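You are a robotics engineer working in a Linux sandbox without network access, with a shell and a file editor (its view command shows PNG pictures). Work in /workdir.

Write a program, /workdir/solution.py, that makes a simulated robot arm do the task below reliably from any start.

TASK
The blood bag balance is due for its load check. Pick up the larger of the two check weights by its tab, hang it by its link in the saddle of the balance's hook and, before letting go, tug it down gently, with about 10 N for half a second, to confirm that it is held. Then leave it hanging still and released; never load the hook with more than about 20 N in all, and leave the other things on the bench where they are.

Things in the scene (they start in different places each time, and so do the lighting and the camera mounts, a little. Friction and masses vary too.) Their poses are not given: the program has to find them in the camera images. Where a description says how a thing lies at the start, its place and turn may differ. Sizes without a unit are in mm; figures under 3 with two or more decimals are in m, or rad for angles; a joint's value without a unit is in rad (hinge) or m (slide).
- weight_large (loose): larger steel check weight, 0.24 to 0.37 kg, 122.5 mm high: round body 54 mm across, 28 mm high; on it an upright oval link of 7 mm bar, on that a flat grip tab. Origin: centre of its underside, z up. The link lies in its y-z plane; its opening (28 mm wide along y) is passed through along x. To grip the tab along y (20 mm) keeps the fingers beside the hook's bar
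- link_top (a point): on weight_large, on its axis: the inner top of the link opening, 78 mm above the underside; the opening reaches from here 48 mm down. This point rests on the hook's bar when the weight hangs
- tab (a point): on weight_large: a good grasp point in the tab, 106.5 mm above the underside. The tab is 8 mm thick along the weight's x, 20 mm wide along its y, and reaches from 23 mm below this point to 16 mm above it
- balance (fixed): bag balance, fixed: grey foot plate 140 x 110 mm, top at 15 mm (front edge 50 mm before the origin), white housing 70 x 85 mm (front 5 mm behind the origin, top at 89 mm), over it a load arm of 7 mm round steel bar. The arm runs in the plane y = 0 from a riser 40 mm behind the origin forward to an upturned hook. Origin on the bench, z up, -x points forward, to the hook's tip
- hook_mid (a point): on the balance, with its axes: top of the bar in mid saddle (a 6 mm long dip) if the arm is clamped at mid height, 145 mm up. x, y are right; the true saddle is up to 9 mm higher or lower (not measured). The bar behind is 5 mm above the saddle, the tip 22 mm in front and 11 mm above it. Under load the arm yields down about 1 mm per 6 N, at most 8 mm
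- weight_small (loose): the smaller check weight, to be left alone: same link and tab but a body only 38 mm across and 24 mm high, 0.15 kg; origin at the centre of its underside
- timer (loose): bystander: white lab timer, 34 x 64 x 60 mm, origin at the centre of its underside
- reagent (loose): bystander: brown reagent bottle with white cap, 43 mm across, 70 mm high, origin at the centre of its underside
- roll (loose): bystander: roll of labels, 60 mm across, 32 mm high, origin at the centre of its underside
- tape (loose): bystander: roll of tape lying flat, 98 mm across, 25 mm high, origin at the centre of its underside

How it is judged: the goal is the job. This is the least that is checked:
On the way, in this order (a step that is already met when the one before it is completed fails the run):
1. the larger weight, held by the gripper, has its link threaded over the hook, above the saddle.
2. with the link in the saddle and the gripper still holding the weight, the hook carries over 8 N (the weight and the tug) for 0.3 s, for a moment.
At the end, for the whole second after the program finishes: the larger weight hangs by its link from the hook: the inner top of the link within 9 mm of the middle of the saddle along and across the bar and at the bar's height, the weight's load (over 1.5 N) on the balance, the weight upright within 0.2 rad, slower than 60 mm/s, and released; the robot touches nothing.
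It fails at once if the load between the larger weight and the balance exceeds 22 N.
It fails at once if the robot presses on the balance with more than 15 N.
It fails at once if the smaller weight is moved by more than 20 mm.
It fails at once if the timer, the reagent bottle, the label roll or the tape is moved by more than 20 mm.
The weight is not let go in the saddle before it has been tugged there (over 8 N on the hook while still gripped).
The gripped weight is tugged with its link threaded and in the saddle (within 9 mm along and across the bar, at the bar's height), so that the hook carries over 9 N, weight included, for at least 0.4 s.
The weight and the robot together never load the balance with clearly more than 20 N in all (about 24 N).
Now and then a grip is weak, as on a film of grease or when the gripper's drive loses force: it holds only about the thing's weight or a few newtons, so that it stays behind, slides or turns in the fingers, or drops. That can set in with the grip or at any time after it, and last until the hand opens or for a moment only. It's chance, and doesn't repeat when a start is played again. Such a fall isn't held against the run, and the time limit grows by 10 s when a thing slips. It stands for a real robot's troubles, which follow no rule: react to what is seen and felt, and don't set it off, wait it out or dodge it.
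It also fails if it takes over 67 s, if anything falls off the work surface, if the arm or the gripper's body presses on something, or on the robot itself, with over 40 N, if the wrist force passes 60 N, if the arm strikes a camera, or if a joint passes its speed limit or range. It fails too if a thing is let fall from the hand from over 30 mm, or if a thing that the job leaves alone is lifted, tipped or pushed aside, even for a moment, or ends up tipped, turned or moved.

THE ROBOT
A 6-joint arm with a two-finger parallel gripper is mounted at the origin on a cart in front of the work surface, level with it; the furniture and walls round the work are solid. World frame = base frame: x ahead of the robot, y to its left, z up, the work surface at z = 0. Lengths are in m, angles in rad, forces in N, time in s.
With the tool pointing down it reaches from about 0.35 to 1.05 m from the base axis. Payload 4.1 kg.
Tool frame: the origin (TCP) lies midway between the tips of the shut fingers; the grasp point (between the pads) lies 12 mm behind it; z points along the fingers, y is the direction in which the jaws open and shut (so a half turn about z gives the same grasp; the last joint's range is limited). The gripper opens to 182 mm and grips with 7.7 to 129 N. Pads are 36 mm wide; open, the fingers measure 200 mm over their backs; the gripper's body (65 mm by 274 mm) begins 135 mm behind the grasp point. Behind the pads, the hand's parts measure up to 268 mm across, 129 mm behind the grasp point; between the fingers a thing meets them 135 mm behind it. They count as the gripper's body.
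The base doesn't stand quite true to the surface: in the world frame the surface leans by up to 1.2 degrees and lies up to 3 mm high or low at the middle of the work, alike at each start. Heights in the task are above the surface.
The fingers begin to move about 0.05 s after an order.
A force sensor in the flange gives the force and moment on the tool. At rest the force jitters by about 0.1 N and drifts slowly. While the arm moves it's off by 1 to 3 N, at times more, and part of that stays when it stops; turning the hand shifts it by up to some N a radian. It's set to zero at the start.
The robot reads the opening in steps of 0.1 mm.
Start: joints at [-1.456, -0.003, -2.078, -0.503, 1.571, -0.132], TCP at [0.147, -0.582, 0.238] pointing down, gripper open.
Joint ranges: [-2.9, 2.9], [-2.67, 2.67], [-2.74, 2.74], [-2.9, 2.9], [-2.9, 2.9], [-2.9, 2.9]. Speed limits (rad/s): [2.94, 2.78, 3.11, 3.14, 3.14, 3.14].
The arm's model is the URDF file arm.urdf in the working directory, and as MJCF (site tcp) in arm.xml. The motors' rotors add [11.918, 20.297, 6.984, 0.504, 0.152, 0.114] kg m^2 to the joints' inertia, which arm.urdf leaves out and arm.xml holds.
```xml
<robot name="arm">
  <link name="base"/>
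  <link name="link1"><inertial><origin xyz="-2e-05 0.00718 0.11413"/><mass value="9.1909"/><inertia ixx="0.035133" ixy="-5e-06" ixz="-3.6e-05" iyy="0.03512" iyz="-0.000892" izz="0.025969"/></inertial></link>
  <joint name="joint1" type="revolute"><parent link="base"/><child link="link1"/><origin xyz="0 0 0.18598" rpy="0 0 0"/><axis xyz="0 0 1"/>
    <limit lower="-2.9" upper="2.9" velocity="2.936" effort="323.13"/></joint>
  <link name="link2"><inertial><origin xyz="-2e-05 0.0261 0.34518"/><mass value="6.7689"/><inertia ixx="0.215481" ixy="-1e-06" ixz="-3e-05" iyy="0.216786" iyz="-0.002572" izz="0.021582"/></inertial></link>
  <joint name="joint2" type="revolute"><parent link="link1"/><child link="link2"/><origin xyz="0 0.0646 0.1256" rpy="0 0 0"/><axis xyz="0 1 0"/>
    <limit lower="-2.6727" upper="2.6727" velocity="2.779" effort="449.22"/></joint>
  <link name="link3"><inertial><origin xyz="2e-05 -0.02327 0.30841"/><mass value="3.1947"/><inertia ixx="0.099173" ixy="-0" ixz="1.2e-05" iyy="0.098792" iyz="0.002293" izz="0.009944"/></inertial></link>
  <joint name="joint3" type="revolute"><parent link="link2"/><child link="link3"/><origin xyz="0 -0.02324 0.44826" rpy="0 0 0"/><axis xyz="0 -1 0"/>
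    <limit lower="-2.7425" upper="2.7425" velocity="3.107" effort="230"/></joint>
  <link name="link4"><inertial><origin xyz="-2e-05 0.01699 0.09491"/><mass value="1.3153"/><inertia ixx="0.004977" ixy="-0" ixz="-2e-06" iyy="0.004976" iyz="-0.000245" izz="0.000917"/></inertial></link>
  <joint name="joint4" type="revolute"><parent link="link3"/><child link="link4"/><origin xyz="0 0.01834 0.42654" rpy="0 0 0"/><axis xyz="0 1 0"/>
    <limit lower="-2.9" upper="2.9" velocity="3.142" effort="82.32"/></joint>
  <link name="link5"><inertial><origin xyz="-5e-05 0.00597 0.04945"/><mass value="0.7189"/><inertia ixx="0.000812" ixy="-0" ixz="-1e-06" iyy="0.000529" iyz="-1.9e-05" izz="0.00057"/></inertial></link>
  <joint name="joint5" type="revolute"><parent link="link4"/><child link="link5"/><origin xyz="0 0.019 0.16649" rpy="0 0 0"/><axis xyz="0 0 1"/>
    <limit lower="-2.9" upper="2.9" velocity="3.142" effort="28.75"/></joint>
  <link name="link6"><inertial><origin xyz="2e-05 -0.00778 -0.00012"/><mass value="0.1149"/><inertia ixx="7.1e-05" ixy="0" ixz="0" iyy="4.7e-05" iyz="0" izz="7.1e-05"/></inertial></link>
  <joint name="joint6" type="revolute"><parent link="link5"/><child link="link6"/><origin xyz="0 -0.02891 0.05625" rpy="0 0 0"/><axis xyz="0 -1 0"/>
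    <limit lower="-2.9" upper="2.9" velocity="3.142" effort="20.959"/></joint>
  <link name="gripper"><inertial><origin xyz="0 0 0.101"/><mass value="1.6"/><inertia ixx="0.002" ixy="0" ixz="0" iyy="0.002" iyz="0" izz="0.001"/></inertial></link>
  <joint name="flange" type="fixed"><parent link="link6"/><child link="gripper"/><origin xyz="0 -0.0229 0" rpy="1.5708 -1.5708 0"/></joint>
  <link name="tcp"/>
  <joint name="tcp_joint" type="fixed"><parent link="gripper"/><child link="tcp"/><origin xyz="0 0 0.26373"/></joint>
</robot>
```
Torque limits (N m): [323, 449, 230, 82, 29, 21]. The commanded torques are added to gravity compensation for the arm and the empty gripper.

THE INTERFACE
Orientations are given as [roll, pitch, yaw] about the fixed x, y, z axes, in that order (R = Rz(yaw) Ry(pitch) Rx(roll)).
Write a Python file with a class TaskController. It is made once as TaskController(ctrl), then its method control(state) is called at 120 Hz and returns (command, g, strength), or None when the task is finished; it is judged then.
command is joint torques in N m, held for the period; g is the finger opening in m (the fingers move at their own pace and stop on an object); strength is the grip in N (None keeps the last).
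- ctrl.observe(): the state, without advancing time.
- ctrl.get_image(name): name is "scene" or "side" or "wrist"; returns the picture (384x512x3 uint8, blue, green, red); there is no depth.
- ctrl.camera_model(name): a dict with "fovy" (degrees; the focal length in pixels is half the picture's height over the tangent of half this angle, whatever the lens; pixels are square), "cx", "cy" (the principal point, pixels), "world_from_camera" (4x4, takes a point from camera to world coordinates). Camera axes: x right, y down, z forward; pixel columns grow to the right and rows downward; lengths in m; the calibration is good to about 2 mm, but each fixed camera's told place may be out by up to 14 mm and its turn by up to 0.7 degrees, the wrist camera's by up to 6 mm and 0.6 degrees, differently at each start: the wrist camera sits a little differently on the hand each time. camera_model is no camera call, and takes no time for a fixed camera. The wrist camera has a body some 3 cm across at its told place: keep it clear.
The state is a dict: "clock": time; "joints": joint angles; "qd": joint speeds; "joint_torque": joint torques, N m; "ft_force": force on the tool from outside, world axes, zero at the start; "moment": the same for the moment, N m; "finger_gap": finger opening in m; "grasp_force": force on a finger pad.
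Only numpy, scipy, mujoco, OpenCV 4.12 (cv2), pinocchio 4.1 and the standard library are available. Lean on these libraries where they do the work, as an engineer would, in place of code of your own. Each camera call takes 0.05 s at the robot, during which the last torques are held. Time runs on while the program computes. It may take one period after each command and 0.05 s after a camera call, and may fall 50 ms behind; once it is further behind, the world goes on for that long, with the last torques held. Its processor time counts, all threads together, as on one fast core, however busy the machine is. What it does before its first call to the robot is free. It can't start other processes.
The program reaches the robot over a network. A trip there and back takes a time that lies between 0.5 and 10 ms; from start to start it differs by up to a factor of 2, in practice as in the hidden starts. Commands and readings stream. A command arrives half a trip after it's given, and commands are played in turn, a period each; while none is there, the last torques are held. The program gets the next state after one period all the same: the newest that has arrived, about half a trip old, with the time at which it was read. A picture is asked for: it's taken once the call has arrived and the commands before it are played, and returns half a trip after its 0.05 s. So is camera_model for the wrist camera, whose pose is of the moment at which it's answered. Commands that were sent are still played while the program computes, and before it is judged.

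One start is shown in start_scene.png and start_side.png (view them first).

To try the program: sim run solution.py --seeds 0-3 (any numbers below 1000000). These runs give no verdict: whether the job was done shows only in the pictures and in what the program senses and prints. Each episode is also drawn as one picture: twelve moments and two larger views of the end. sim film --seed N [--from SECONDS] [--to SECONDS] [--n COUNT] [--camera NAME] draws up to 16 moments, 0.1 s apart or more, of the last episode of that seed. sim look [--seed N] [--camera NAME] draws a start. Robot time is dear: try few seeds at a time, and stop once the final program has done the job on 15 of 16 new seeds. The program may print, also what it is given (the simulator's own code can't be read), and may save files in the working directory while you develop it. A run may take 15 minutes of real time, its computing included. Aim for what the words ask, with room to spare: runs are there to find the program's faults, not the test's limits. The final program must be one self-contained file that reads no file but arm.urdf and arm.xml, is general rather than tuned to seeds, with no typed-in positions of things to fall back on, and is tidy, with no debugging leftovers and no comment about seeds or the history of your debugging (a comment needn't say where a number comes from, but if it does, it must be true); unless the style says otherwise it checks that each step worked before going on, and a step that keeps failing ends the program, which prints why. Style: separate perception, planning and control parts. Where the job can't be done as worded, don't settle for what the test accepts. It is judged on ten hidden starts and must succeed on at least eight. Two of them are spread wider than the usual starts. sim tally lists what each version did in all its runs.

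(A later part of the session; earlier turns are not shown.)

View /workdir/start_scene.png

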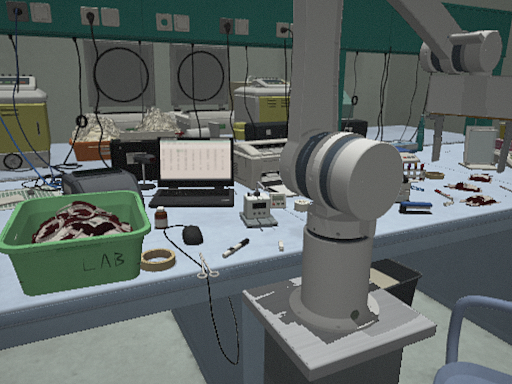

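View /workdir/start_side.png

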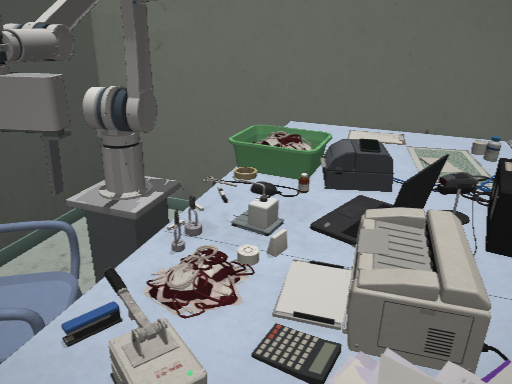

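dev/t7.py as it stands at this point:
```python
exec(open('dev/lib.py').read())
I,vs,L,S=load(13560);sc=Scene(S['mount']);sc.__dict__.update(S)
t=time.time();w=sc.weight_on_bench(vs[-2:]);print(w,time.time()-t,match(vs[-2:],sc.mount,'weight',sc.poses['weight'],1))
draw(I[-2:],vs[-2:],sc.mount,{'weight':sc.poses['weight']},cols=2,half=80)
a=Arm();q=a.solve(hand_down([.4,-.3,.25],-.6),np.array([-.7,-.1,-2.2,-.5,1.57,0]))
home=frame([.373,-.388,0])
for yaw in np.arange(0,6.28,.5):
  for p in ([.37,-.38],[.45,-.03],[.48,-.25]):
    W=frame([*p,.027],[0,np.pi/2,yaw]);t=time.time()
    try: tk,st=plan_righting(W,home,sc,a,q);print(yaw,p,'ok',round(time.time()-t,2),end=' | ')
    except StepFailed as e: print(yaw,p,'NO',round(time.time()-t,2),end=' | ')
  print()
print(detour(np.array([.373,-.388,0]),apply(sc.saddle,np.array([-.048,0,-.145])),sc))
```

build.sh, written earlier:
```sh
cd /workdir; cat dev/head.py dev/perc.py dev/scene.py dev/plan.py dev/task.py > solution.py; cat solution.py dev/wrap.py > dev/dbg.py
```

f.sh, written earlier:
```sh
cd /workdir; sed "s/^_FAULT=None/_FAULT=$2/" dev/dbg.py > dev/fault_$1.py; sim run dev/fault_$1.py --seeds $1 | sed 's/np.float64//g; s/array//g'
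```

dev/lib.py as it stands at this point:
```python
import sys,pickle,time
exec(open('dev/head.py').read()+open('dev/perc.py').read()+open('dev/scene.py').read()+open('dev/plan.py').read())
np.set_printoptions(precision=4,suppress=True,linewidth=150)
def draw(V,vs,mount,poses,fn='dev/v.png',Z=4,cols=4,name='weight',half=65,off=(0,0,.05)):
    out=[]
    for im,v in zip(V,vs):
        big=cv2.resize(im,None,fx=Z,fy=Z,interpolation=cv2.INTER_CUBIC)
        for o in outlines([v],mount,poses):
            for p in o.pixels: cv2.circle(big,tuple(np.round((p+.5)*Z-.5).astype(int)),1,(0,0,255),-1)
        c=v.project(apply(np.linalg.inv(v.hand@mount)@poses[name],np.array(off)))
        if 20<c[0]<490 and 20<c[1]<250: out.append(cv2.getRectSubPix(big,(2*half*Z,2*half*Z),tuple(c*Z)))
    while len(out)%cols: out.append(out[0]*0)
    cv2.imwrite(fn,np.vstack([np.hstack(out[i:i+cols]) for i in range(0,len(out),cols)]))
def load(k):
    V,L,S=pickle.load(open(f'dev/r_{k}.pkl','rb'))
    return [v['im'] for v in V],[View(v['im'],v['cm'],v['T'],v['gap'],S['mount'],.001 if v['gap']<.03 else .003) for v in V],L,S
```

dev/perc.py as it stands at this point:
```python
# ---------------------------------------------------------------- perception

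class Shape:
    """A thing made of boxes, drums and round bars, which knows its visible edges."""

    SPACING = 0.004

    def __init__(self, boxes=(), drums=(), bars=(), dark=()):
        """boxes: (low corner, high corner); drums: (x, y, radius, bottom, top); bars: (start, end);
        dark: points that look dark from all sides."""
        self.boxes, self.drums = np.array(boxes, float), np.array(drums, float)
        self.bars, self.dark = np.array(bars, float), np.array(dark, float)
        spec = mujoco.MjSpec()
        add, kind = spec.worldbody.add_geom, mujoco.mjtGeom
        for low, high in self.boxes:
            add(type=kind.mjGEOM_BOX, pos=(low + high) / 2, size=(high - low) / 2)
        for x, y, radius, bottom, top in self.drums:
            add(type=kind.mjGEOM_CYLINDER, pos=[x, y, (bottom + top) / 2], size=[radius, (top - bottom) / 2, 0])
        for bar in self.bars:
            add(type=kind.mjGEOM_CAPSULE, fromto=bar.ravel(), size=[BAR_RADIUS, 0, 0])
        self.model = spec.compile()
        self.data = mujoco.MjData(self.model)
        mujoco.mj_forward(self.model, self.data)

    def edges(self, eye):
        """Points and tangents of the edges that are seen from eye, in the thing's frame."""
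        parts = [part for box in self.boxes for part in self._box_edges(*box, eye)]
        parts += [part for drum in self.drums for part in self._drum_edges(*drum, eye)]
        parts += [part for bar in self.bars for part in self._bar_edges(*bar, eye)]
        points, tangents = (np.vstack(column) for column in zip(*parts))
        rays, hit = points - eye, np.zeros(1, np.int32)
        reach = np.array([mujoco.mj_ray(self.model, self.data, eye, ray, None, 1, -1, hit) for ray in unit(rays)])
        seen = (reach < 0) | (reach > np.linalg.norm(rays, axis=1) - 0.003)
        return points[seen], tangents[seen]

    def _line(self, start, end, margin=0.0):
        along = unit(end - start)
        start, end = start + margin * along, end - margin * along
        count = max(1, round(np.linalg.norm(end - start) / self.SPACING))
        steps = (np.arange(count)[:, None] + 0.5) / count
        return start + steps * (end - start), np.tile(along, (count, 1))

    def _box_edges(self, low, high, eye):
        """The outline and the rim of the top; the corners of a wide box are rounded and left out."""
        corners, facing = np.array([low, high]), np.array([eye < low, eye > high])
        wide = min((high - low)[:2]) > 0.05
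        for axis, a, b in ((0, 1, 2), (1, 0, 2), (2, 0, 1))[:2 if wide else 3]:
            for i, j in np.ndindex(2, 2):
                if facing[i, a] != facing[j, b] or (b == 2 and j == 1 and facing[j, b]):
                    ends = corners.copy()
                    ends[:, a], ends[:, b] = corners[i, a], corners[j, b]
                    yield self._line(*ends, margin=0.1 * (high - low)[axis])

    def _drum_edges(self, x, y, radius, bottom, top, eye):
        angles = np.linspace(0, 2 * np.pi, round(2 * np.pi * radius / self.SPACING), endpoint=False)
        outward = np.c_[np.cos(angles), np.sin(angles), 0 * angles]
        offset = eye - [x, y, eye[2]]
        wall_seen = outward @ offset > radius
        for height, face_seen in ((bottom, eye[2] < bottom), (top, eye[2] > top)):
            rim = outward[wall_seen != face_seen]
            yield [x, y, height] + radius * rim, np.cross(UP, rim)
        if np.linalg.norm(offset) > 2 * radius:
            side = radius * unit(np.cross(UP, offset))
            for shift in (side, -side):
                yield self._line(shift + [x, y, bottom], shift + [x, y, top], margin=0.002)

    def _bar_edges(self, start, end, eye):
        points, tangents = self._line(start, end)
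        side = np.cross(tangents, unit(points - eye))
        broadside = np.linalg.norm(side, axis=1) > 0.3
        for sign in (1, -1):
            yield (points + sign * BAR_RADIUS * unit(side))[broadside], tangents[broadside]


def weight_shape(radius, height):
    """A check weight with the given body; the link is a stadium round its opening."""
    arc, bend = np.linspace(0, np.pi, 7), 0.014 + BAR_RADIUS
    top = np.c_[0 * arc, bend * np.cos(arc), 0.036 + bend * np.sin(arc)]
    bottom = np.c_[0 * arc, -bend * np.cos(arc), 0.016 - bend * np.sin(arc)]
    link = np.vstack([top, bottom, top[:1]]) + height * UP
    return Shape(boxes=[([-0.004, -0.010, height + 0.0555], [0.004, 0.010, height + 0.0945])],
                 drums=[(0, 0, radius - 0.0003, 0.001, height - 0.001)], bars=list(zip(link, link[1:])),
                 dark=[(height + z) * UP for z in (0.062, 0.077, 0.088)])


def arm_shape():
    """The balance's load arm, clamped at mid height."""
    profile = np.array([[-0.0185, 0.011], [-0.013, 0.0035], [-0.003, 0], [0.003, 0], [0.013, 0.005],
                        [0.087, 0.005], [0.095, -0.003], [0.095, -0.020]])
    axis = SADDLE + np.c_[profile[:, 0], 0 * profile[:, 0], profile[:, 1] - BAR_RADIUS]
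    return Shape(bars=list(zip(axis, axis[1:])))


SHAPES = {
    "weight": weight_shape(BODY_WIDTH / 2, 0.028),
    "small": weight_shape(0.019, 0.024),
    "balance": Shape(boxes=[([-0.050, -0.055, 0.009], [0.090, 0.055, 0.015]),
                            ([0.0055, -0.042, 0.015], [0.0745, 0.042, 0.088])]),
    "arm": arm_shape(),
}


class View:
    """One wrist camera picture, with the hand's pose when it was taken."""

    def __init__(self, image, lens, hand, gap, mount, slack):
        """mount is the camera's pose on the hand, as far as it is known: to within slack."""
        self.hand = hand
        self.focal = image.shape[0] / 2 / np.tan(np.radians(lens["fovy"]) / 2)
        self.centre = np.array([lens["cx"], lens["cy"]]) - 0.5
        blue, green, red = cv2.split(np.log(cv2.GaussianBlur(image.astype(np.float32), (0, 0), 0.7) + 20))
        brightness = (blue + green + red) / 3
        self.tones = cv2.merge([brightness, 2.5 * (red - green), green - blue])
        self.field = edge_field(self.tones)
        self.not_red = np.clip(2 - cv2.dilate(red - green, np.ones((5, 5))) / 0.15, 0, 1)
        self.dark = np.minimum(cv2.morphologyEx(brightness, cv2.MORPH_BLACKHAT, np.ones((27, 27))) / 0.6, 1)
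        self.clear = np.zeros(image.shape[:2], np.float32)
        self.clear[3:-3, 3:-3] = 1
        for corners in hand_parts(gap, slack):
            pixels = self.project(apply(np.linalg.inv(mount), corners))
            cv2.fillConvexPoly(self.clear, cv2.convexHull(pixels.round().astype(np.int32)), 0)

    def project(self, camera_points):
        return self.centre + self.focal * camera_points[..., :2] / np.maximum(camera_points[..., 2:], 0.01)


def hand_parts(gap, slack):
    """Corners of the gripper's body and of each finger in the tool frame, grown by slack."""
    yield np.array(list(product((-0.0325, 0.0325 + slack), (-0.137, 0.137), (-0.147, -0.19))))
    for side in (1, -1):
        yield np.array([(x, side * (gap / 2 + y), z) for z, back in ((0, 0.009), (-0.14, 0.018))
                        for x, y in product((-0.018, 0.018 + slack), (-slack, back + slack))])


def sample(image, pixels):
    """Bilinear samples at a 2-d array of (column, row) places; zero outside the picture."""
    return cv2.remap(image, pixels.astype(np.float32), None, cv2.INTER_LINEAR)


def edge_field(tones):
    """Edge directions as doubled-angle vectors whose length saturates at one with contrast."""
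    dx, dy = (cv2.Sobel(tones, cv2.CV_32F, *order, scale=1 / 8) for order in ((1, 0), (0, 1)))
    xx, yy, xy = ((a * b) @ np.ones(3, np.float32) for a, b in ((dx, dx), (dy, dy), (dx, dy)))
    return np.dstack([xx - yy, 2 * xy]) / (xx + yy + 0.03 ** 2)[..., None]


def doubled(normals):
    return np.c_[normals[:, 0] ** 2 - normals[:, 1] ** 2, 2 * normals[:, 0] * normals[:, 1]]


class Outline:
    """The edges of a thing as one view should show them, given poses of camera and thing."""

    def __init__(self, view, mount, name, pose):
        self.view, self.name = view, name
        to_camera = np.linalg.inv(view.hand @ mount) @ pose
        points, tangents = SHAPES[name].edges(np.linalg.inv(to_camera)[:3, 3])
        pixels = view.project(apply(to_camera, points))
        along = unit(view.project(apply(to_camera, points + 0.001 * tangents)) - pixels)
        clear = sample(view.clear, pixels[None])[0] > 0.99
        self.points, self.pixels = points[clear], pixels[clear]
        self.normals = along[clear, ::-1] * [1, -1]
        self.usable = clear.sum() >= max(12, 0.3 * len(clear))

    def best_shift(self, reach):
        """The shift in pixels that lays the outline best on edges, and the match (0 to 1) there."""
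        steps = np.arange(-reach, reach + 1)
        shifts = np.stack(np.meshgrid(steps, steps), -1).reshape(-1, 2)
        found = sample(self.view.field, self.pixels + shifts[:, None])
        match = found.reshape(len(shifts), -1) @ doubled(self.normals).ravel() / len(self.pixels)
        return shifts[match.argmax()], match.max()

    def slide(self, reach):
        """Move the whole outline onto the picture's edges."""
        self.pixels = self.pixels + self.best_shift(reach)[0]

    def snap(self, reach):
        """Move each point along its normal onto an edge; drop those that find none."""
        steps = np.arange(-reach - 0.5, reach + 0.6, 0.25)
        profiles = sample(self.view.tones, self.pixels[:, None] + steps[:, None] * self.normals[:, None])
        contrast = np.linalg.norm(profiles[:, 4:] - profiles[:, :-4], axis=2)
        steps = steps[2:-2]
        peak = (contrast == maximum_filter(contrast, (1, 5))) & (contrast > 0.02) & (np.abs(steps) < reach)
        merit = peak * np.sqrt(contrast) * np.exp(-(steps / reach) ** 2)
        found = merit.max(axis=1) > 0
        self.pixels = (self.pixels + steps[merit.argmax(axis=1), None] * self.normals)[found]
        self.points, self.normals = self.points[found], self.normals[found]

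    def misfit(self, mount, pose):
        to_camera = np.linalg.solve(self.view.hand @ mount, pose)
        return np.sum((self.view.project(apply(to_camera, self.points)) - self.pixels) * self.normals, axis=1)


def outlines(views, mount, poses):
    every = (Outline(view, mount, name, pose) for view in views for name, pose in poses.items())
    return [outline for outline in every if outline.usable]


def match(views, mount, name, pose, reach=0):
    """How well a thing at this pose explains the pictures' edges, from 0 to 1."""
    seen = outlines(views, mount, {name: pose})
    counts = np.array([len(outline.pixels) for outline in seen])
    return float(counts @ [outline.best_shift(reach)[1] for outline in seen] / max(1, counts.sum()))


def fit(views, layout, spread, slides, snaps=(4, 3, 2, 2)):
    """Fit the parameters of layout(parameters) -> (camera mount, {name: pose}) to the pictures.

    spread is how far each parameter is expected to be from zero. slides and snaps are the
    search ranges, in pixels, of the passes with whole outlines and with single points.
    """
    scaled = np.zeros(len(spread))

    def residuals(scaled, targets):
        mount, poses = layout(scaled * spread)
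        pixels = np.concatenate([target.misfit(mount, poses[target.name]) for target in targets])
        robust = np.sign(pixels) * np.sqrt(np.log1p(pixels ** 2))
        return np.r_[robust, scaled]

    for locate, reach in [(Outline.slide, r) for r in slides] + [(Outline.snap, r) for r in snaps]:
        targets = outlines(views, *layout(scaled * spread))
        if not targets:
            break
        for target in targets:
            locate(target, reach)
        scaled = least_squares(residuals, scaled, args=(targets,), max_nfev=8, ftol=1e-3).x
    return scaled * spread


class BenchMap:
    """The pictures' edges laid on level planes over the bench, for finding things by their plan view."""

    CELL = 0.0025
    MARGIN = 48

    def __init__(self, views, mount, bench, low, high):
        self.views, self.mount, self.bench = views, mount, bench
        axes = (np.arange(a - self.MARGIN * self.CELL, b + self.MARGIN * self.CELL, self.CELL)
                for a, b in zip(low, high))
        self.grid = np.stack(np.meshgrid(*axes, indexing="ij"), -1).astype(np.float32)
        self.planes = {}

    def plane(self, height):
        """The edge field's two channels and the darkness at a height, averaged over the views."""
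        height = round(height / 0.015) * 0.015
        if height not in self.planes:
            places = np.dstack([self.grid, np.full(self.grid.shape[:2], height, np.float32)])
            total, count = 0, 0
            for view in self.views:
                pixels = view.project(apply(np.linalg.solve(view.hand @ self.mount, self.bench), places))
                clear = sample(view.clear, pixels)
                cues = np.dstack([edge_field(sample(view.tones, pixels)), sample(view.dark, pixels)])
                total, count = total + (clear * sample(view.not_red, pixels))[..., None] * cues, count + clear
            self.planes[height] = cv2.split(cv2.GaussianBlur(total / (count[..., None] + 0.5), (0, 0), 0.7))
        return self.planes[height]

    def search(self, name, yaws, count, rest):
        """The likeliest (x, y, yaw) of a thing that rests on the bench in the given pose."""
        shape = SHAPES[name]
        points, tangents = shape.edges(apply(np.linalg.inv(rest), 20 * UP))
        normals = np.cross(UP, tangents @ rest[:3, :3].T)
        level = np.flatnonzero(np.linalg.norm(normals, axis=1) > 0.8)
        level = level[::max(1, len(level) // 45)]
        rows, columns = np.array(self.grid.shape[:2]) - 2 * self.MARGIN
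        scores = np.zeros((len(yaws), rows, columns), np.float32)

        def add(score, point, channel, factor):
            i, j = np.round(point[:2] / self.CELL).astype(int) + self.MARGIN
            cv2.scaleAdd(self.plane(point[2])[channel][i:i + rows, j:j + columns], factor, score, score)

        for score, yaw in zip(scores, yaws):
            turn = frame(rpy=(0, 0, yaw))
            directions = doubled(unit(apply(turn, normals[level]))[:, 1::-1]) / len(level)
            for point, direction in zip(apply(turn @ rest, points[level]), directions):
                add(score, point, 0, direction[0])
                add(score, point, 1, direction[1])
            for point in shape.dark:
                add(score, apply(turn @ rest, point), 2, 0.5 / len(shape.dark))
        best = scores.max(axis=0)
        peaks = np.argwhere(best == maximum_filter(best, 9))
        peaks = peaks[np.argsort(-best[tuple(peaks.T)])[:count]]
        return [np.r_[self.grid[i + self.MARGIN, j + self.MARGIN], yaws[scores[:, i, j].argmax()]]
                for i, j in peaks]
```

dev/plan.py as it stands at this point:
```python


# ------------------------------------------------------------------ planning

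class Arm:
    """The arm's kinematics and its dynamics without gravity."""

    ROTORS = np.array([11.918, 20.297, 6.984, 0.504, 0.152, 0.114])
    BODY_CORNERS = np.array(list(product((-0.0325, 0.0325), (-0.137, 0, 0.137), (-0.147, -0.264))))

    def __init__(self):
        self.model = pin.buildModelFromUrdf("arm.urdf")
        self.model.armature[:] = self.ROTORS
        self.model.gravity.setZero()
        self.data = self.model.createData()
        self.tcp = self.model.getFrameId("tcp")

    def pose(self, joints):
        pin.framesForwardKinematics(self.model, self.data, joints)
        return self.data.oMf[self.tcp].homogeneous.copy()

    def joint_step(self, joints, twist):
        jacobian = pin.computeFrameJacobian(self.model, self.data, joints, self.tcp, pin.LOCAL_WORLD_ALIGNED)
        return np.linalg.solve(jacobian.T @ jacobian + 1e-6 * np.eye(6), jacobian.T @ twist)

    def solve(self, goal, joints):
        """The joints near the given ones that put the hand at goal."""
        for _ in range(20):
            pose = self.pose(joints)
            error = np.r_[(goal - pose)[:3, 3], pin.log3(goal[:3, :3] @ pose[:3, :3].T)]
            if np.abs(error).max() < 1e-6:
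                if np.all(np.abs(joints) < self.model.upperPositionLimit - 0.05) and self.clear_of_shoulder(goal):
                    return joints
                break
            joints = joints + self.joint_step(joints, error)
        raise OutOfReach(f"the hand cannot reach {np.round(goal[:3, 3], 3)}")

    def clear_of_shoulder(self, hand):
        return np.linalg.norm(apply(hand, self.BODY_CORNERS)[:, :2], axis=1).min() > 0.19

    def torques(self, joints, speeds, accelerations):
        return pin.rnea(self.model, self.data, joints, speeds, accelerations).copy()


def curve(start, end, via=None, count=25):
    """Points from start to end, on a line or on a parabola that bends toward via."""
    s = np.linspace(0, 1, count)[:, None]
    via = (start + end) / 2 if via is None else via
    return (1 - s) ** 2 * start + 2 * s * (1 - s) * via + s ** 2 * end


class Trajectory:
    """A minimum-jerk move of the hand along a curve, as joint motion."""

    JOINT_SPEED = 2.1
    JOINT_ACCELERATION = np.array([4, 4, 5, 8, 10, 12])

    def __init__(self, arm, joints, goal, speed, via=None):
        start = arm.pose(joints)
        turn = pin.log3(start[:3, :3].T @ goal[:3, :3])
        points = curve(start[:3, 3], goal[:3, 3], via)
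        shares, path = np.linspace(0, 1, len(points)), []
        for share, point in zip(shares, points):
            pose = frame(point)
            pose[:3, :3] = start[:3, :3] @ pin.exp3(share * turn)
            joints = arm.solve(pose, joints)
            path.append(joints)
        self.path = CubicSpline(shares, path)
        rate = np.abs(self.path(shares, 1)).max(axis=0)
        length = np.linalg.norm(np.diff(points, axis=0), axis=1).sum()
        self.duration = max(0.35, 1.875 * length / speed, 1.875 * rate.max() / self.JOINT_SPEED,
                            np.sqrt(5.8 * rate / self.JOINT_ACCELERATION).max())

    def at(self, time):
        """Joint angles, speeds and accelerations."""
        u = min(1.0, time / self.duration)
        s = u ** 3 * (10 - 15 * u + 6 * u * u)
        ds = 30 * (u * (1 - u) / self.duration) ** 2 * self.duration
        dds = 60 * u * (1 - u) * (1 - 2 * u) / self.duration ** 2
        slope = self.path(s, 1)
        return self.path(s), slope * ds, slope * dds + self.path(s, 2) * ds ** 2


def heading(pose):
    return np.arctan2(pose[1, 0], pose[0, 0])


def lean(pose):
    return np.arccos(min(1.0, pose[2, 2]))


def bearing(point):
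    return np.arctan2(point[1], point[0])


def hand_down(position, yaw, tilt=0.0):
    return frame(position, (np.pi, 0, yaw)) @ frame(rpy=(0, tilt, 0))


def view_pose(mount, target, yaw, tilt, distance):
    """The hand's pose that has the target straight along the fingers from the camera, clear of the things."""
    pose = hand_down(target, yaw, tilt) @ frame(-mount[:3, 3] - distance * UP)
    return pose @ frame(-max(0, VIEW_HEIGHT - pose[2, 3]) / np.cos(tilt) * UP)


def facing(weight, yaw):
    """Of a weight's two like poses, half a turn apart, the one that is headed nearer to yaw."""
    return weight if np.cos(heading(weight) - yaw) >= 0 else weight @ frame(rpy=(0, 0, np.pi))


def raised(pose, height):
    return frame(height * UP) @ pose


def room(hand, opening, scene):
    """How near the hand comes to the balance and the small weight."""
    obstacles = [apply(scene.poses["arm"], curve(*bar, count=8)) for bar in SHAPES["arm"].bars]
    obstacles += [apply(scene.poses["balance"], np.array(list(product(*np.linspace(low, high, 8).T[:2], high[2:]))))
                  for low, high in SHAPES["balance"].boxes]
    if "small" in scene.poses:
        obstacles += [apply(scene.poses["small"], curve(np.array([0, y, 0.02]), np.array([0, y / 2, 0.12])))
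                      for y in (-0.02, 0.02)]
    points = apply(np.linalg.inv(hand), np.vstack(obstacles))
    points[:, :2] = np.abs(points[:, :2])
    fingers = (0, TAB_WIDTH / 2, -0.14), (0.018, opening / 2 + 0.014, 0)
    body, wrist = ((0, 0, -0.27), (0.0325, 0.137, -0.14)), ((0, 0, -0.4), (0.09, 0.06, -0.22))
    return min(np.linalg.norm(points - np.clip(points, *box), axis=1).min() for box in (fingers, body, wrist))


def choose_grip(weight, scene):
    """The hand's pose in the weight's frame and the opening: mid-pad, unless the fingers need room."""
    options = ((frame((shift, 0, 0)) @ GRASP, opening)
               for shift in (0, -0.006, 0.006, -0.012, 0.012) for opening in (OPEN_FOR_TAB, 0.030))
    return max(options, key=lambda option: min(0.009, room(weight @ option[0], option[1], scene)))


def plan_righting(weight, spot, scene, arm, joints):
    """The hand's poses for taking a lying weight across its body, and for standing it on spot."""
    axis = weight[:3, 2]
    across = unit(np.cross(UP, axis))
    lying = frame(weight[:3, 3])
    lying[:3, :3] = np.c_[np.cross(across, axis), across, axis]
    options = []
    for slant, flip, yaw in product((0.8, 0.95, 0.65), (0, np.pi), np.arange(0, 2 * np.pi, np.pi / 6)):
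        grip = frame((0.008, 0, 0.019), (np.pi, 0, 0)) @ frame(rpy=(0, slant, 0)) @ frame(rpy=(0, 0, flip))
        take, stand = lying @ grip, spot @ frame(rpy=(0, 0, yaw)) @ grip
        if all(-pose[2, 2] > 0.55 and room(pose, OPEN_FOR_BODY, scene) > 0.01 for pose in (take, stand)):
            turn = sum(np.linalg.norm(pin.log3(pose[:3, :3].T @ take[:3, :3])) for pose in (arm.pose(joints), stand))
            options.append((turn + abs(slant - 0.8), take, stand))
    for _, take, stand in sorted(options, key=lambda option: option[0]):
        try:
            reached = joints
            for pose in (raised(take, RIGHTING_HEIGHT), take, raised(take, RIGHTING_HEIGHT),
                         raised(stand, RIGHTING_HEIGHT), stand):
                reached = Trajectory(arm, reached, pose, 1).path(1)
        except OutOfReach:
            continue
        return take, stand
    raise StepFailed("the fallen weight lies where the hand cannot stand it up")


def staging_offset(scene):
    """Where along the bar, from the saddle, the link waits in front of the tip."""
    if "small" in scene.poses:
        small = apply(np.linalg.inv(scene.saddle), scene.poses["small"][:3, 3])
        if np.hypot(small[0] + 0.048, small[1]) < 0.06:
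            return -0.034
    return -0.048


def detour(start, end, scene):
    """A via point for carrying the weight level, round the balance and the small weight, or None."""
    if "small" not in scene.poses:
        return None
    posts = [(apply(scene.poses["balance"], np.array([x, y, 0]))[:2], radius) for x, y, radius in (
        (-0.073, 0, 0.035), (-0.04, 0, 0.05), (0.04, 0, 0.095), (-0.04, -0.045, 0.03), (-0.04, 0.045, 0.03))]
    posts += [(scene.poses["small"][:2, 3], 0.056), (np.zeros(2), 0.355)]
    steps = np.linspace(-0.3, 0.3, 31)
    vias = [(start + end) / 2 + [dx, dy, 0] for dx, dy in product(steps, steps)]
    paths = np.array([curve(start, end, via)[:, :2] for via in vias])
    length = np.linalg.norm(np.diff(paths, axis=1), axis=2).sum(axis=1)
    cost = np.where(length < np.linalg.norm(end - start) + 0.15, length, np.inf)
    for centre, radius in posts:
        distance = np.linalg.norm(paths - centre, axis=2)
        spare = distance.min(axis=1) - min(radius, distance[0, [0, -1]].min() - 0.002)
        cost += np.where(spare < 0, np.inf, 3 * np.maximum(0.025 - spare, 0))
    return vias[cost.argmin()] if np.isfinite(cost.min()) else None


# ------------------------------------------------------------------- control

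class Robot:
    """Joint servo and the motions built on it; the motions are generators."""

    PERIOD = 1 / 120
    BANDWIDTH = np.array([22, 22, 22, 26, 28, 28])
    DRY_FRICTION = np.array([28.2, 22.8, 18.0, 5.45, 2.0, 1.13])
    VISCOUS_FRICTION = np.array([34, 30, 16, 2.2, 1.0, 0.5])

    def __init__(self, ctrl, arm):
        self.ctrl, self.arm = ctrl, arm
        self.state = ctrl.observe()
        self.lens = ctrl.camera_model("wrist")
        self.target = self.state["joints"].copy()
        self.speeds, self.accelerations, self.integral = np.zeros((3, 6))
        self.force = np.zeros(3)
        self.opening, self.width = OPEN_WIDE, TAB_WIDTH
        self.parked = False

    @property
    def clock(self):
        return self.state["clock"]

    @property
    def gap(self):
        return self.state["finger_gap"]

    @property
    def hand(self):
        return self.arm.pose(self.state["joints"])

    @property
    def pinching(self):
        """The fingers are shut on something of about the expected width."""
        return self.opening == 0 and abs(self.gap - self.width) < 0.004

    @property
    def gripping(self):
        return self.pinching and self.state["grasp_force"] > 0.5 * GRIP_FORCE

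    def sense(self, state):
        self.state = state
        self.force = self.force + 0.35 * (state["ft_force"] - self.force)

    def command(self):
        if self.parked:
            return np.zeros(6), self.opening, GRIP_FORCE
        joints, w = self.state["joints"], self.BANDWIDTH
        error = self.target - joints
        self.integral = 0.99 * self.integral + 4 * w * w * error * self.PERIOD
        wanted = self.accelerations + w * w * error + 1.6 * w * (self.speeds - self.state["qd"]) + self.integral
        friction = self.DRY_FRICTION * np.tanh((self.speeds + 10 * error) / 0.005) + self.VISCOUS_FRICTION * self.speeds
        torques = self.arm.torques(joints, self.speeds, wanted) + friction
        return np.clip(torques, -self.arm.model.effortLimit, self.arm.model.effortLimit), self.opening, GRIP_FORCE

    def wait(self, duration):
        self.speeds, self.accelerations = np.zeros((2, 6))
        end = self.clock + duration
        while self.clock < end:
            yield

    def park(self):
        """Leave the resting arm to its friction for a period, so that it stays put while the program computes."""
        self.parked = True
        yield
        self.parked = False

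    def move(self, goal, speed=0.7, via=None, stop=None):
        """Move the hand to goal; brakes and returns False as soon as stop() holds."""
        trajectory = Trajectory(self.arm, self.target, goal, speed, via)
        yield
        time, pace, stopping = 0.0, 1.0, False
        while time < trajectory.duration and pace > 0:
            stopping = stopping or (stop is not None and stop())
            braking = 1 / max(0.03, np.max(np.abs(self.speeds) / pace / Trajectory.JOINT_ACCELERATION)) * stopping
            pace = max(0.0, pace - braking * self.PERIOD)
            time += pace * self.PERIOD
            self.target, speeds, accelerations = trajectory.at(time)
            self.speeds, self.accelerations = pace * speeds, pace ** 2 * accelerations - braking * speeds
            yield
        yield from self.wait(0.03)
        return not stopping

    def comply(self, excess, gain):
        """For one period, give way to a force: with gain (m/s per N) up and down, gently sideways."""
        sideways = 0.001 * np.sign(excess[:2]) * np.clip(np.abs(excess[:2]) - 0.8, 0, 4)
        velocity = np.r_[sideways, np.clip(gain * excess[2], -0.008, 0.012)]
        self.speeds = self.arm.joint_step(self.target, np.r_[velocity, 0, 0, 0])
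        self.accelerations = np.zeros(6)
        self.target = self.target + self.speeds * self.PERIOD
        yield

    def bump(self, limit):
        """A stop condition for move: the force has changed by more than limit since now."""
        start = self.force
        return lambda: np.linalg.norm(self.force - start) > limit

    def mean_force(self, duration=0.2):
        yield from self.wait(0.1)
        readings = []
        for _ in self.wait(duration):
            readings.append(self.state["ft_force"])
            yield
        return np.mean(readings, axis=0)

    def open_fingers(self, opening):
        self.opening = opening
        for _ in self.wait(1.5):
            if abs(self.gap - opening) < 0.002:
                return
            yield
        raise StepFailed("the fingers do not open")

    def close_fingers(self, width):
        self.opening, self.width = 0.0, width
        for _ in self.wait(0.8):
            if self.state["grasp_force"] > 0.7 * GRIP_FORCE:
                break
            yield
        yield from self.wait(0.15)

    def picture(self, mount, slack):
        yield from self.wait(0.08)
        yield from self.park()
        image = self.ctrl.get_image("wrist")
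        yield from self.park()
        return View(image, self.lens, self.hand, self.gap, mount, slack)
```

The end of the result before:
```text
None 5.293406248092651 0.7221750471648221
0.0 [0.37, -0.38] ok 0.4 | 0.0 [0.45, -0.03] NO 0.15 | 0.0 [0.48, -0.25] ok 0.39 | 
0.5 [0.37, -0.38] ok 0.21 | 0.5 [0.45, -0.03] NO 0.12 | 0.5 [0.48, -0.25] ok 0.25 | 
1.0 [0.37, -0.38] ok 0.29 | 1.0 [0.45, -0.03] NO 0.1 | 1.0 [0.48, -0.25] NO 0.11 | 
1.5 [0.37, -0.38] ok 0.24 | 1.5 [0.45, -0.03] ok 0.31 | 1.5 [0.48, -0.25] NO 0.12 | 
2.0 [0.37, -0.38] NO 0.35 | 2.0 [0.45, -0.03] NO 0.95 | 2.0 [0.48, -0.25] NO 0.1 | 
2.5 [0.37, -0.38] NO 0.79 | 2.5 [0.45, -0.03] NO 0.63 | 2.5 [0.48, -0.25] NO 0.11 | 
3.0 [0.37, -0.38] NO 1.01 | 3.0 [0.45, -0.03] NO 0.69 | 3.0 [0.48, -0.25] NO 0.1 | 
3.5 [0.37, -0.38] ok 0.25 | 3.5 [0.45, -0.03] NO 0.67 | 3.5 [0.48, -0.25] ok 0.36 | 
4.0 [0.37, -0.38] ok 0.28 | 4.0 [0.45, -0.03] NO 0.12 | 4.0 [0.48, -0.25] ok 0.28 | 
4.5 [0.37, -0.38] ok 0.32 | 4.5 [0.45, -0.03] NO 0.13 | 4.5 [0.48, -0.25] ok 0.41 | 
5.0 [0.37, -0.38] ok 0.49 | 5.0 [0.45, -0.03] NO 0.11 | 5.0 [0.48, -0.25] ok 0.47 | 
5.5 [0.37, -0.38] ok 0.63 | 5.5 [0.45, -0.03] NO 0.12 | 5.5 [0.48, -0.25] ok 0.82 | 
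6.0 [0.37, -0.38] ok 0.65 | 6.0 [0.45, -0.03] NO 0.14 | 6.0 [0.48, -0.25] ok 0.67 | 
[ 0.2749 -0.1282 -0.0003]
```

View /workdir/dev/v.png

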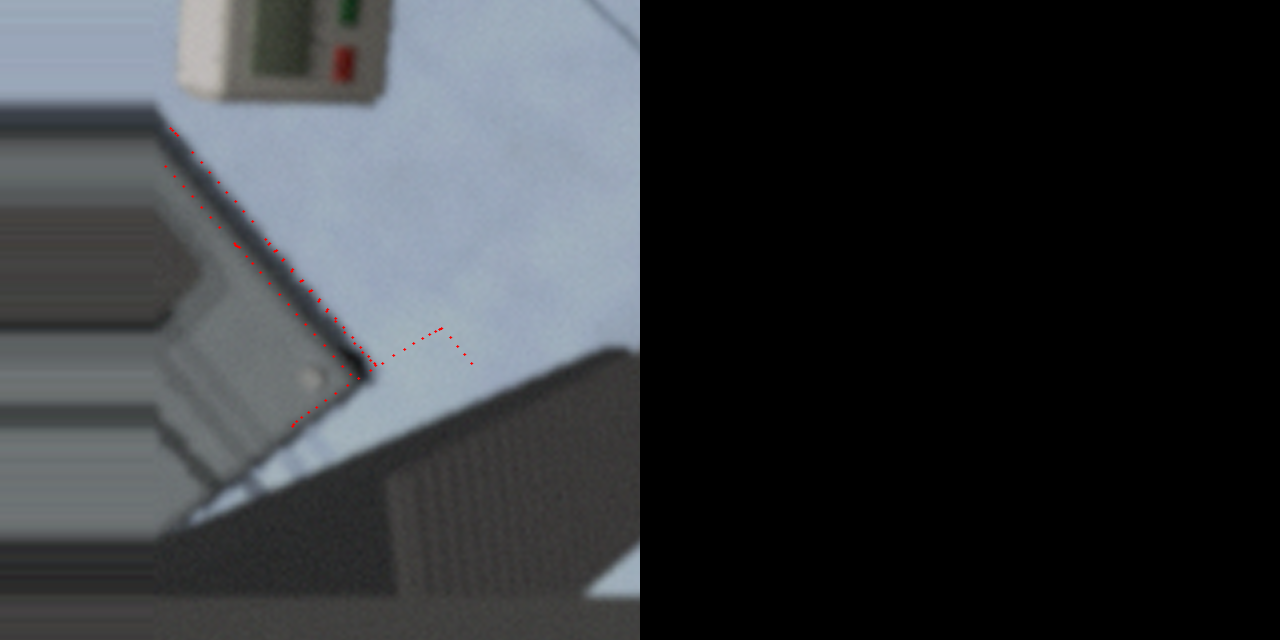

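```bash
cd /workdir && python - <<'E'
s=open('dev/perc.py').read()
s=s.replace('''    """How well a thing at this pose explains the pictures' edges, from 0 to 1."""''','''    """How well a thing at this pose explains the pictures' edges, from 0 to 1; little seen counts for little."""''')
s=s.replace("max(1, counts.sum())","max(counts.sum(), 40 if len(views) == 1 else 120)")
open('dev/perc.py','w').write(s)
s=open('dev/plan.py').read()
s=s.replace('''and for standing it on spot."""''','''and for standing it on spot.

    The hand slants from the weight's axis. With much slant the weight is set down a little tipped,
    which keeps the hand off the bench, and settles by itself.
    """''')
s=s.replace("product((0.8, 0.95, 0.65)","product((0.8, 0.65, 1.05, 1.35)")
s=s.replace("        take, stand = lying @ grip, spot @ frame(rpy=(0, 0, yaw)) @ grip","        tip = max(0, slant - 0.9)\n        take, stand = lying @ grip, spot @ frame(BODY_WIDTH / 2 * np.sin(tip) * UP, (0, tip, yaw)) @ grip")
s=s.replace("turn + abs(slant - 0.8)","turn + 3 * abs(slant - 0.8)")
open('dev/plan.py','w').write(s)
E
python dev/t7.py
```

View /workdir/dev/v.png

```text
[[ 0.8392  0.5281  0.1295  0.3772]
 [ 0.0782  0.1184 -0.9899 -0.4563]
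 [-0.5381  0.8409  0.0581  0.0264]
 [ 0.      0.      0.      1.    ]] 5.611810207366943 0.7011446221220127
0.0 [0.37, -0.38] ok 0.42 | 0.0 [0.45, -0.03] NO 0.14 | 0.0 [0.48, -0.25] ok 0.4 | 
0.5 [0.37, -0.38] ok 0.35 | 0.5 [0.45, -0.03] NO 0.15 | 0.5 [0.48, -0.25] ok 0.28 | 
1.0 [0.37, -0.38] ok 0.33 | 1.0 [0.45, -0.03] NO 0.16 | 1.0 [0.48, -0.25] ok 0.29 | 
1.5 [0.37, -0.38] ok 0.34 | 1.5 [0.45, -0.03] ok 0.42 | 1.5 [0.48, -0.25] ok 0.24 | 
2.0 [0.37, -0.38] ok 0.32 | 2.0 [0.45, -0.03] NO 1.58 | 2.0 [0.48, -0.25] ok 0.28 | 
2.5 [0.37, -0.38] ok 0.45 | 2.5 [0.45, -0.03] NO 0.99 | 2.5 [0.48, -0.25] ok 0.24 | 
3.0 [0.37, -0.38] ok 0.48 | 3.0 [0.45, -0.03] NO 0.96 | 3.0 [0.48, -0.25] ok 0.31 | 
3.5 [0.37, -0.38] ok 0.38 | 3.5 [0.45, -0.03] NO 1.22 | 3.5 [0.48, -0.25] ok 0.4 | 
4.0 [0.37, -0.38] ok 0.36 | 4.0 [0.45, -0.03] NO 0.58 | 4.0 [0.48, -0.25] ok 0.36 | 
4.5 [0.37, -0.38] ok 0.38 | 4.5 [0.45, -0.03] ok 0.25 | 4.5 [0.48, -0.25] ok 0.39 | 
5.0 [0.37, -0.38] ok 0.43 | 5.0 [0.45, -0.03] NO 0.15 | 5.0 [0.48, -0.25] ok 0.49 | 
5.5 [0.37, -0.38] ok 0.53 | 5.5 [0.45, -0.03] NO 0.15 | 5.5 [0.48, -0.25] ok 0.48 | 
6.0 [0.37, -0.38] ok 0.64 | 6.0 [0.45, -0.03] NO 0.17 | 6.0 [0.48, -0.25] ok 0.48 | 
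[ 0.2749 -0.1282 -0.0003]
```

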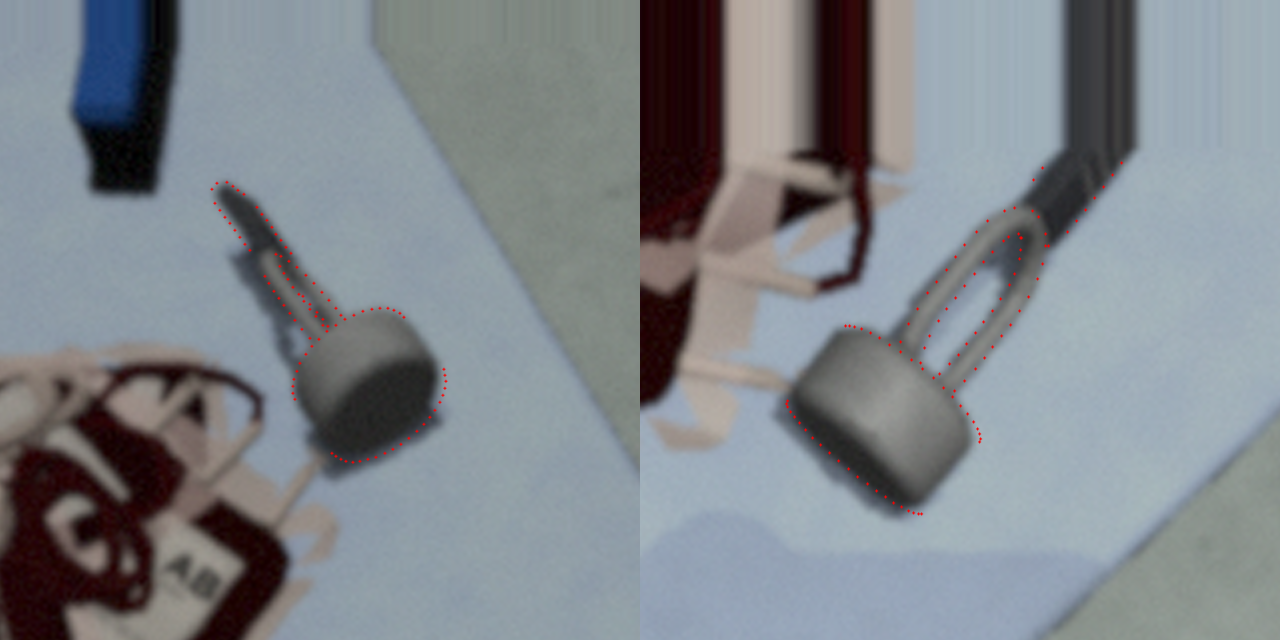

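```bash
cd /workdir && python - <<'E'
s=open('dev/perc.py').read()
s=s.replace('''        if np.linalg.norm(offset) > 2 * radius:
            side = radius * unit(np.cross(UP, offset))
            for shift in (side, -side):
''','''        if np.linalg.norm(offset) > 2 * radius:
            angle = np.arccos(radius / np.linalg.norm(offset))
            for side in (angle, -angle):
                shift = apply(frame(rpy=(0, 0, side)), radius * unit(offset))
''')
open('dev/perc.py','w').write(s)
E
sh dev/build.sh
(sh dev/f.sh 7 "('carry',0.9,0.3,0.0215);_dt=detour;detour=lambda *a:_dt(*a) if _L[-1][0]>24 else None" > dev/o1 ; sh dev/f.sh 10 "('carry',0.8,0.3,0.0215)" >dev/o2; sh dev/f.sh 11 "('thread',0.3,0.3,0.0215)" > dev/o3; sh dev/f.sh 12 "('thread',1.0,0.3,0.0215)" >dev/o4); cat dev/o[1-4]
```

```text
seed 7: ran (60.97 s, 5.29 s of it while the program computed)
  peaks (forces smoothed over 0.04 s; joint_speed as a share of its limit): {'wrist_N': 11.19, 'joint_speed': 0.67}
  printed:
       [12.5] refine 
       [12.5] refine {'balance': (([ 0.559, -0.044, -0.152]), 0.83), 'weight': (([ 0.373, -0.388,  2.616]), 0.86), 'small': (([ 0.423, -0.173,  2.756]), 0.68), 'arm': (([ 0.559, -0.044, -0.152]), 0.75)}
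       [17.4] weight_in_hand ((([-0.1, -0.1,  3.1]), ([-0.  ,  0.01,  0.01])), 0.7, (0.0194), (60.0))
    18.9 s: attempt 1 failed: the weight slipped out of the fingers
       [23.9] weight_on_bench ((([ 0.351, -0.449,  0.029]), ([-0.492, -0.865, -0.095])), 0.77)
       [29.1] weight_on_bench ((([ 0.35 , -0.449,  0.028]), ([-0.462, -0.883, -0.088])), 0.75)
       [44.0] weight_on_bench ((([ 0.376, -0.387,  0.001]), ([0.005, 0.013, 1.   ])), 0.76)
       [47.5] weight_in_hand ((([-0.2,  0.1, -1.5]), ([-0.  ,  0.  , -0.01])), 0.71, (0.0194), (60.0))
       [50.8] weight_in_hand ((([-0.3,  0. ,  0.1]), ([-0.  ,  0.  ,  0.04])), 0.65, (0.0194), (60.0))
       [52.5] weight_in_hand ((([-0.3, -0. , -0.5]), ([-0.  , -0.01,  0.09])), 0.49, (0.0194), (60.0))
       tug: touch -2.4 deepest -3.3 peak 14.5 N, >9N 0.68 s, side [-0.77   0.668] [0.57  0.288] min grip 60.0
       [59.0] weight_on_hook ((([ 0.5, -0.1, -1.8]), ([ 0.  , -0.01, -0.06])), 0.6)
    59.7 s: done: the weight was tugged and hangs still in the saddle
    file 13560 bench [0.006 0.009 1.   ] -4.043007669307716 mount [  67.63    10.897 -241.553] lift 5.814922551673746
seed 7 drawn, picture: /workdir/pics/film_15_7.png
1 run
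seed 10: ran (50.58 s, 9.54 s of it while the program computed)
  peaks (forces smoothed over 0.04 s; joint_speed as a share of its limit): {'wrist_N': 4.12, 'joint_speed': 0.67}
  printed:
       [12.5] refine 
       [12.5] refine {'balance': (([ 0.59 ,  0.006, -0.203]), 0.83), 'weight': (([ 0.346, -0.39 ,  1.771]), 0.68), 'small': (([ 0.491, -0.184,  0.025]), 0.66), 'arm': (([ 0.59 ,  0.007, -0.203]), 0.76)}
       [17.9] weight_in_hand ((([-0.1, -0.3, -2.6]), ([-0.  ,  0.01, -0.02])), 0.74, (0.0194), (60.0))
    19.2 s: attempt 1 failed: the weight slipped out of the fingers
       [23.8] weight_on_bench (None, 0.29)
       [28.2] weight_on_bench ((([0.64 , 0.236, 0.006]), ([-0.991,  0.012,  0.135])), 0.47)
       [33.5] weight_on_bench (None, 0.37)
       [38.2] weight_on_bench ((([0.637, 0.233, 0.016]), ([-0.998,  0.047,  0.042])), 0.45)
       [43.6] weight_on_bench (None, 0.36)
       [48.2] weight_on_bench ((([0.636, 0.233, 0.017]), ([-0.999,  0.041,  0.027])), 0.44)
    48.2 s: giving up: the weight is not to be found again
    file 56211 bench [0.004 0.011 1.   ] -0.6734053709666283 mount [  72.713   11.43  -247.141] lift 6.702156593260912
seed 10 drawn, picture: /workdir/pics/film_16_10.png
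1 run
seed 11: ran (45.33 s, 2.61 s of it while the program computed)
  peaks (forces smoothed over 0.04 s; joint_speed as a share of its limit): {'wrist_N': 9.85, 'joint_speed': 0.67}
  printed:
       [12.4] refine 
       [12.4] refine {'balance': (([ 0.504, -0.037, -0.277]), 0.81), 'weight': (([ 0.536, -0.233,  2.914]), 0.63), 'small': (([ 0.462, -0.309,  2.92 ]), 0.59), 'arm': (([ 0.504, -0.037, -0.277]), 0.74)}
       [17.2] weight_in_hand ((([-0. ,  0. ,  0.5]), ([ 0.  ,  0.01, -0.05])), 0.73, (0.0194), (60.0))
       [19.6] weight_in_hand ((([0.4, 0.3, 2.5]), ([ 0.  ,  0.01, -0.  ])), 0.64, (0.0194), (60.0))
    20.5 s: attempt 1 failed: the weight slipped out of the fingers
       [24.3] weight_on_hook (None, 0.07)
       [29.5] weight_on_bench ((([ 0.408, -0.01 , -0.005]), ([0.005, 0.012, 1.   ])), 0.52)
       [33.9] weight_in_hand ((([-0.3,  0.1,  2.8]), ([ 0.  ,  0.01, -0.02])), 0.66, (0.0194), (60.0))
       [34.4] weight_in_hand ((([0. , 0.2, 3.8]), ([-0.  ,  0.01, -0.  ])), 0.67, (0.0194), (60.0))
       [36.1] weight_in_hand ((([-0.5,  0.1,  1.7]), ([-0.  ,  0.01,  0.01])), 0.57, (0.0194), (60.0))
       tug: touch -4.7 deepest -7.2 peak 13.8 N, >9N 0.79 s, side [ 0.304 -0.344] [ 0.375 -0.387] min grip 60.0
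       [43.4] weight_on_hook ((([ 0.3,  0.1, -0.7]), ([-0.  , -0.01, -0.07])), 0.73)
    44.0 s: done: the weight was tugged and hangs still in the saddle
    file 20017 bench [0.01  0.014 1.   ] -1.931996828369763 mount [  72.449    7.602 -246.161] lift -4.251345220328929
seed 11 drawn, picture: /workdir/pics/film_17_11.png
1 run
seed 12: ran (30.15 s, 2.42 s of it while the program computed)
  peaks (forces smoothed over 0.04 s; joint_speed as a share of its limit): {'wrist_N': 12.78, 'joint_speed': 0.66}
  printed:
       [12.2] refine 
       [12.2] refine {'balance': (([ 0.582,  0.045, -0.184]), 0.82), 'weight': (([ 0.463, -0.308,  2.737]), 0.81), 'small': (([ 0.454, -0.206,  0.033]), 0.7), 'arm': (([ 0.582,  0.045, -0.184]), 0.71)}
       [17.0] weight_in_hand ((([ 0.4, -0.1,  1.3]), ([-0.  ,  0.01, -0.05])), 0.79, (0.0194), (60.0))
       [20.5] weight_in_hand ((([ 0.5, -0.1,  1.4]), ([-0.  ,  0.01, -0.04])), 0.73, (0.0194), (60.0))
       [22.2] weight_in_hand ((([-2.8, -0.1, -9. ]), ([-0.  ,  0.07, -0.01])), 0.56, (0.0194), (60.0))
       tug: touch 6.2 deepest 3.6 peak 13.2 N, >9N 0.75 s, side [-0.568 -0.356] [-0.147 -0.244] min grip 60.0
       [28.2] weight_on_hook ((([-0.4,  0.2, -0.3]), ([ 0.  , -0.02, -0.02])), 0.59)
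    28.9 s: done: the weight was tugged and hangs still in the saddle
    file 45340 bench [0.006 0.009 1.   ] -2.3082450165683257 mount [  67.086    7.902 -239.169] lift -0.4849072704594974
seed 12 drawn, picture: /workdir/pics/film_18_12.png
1 run
```

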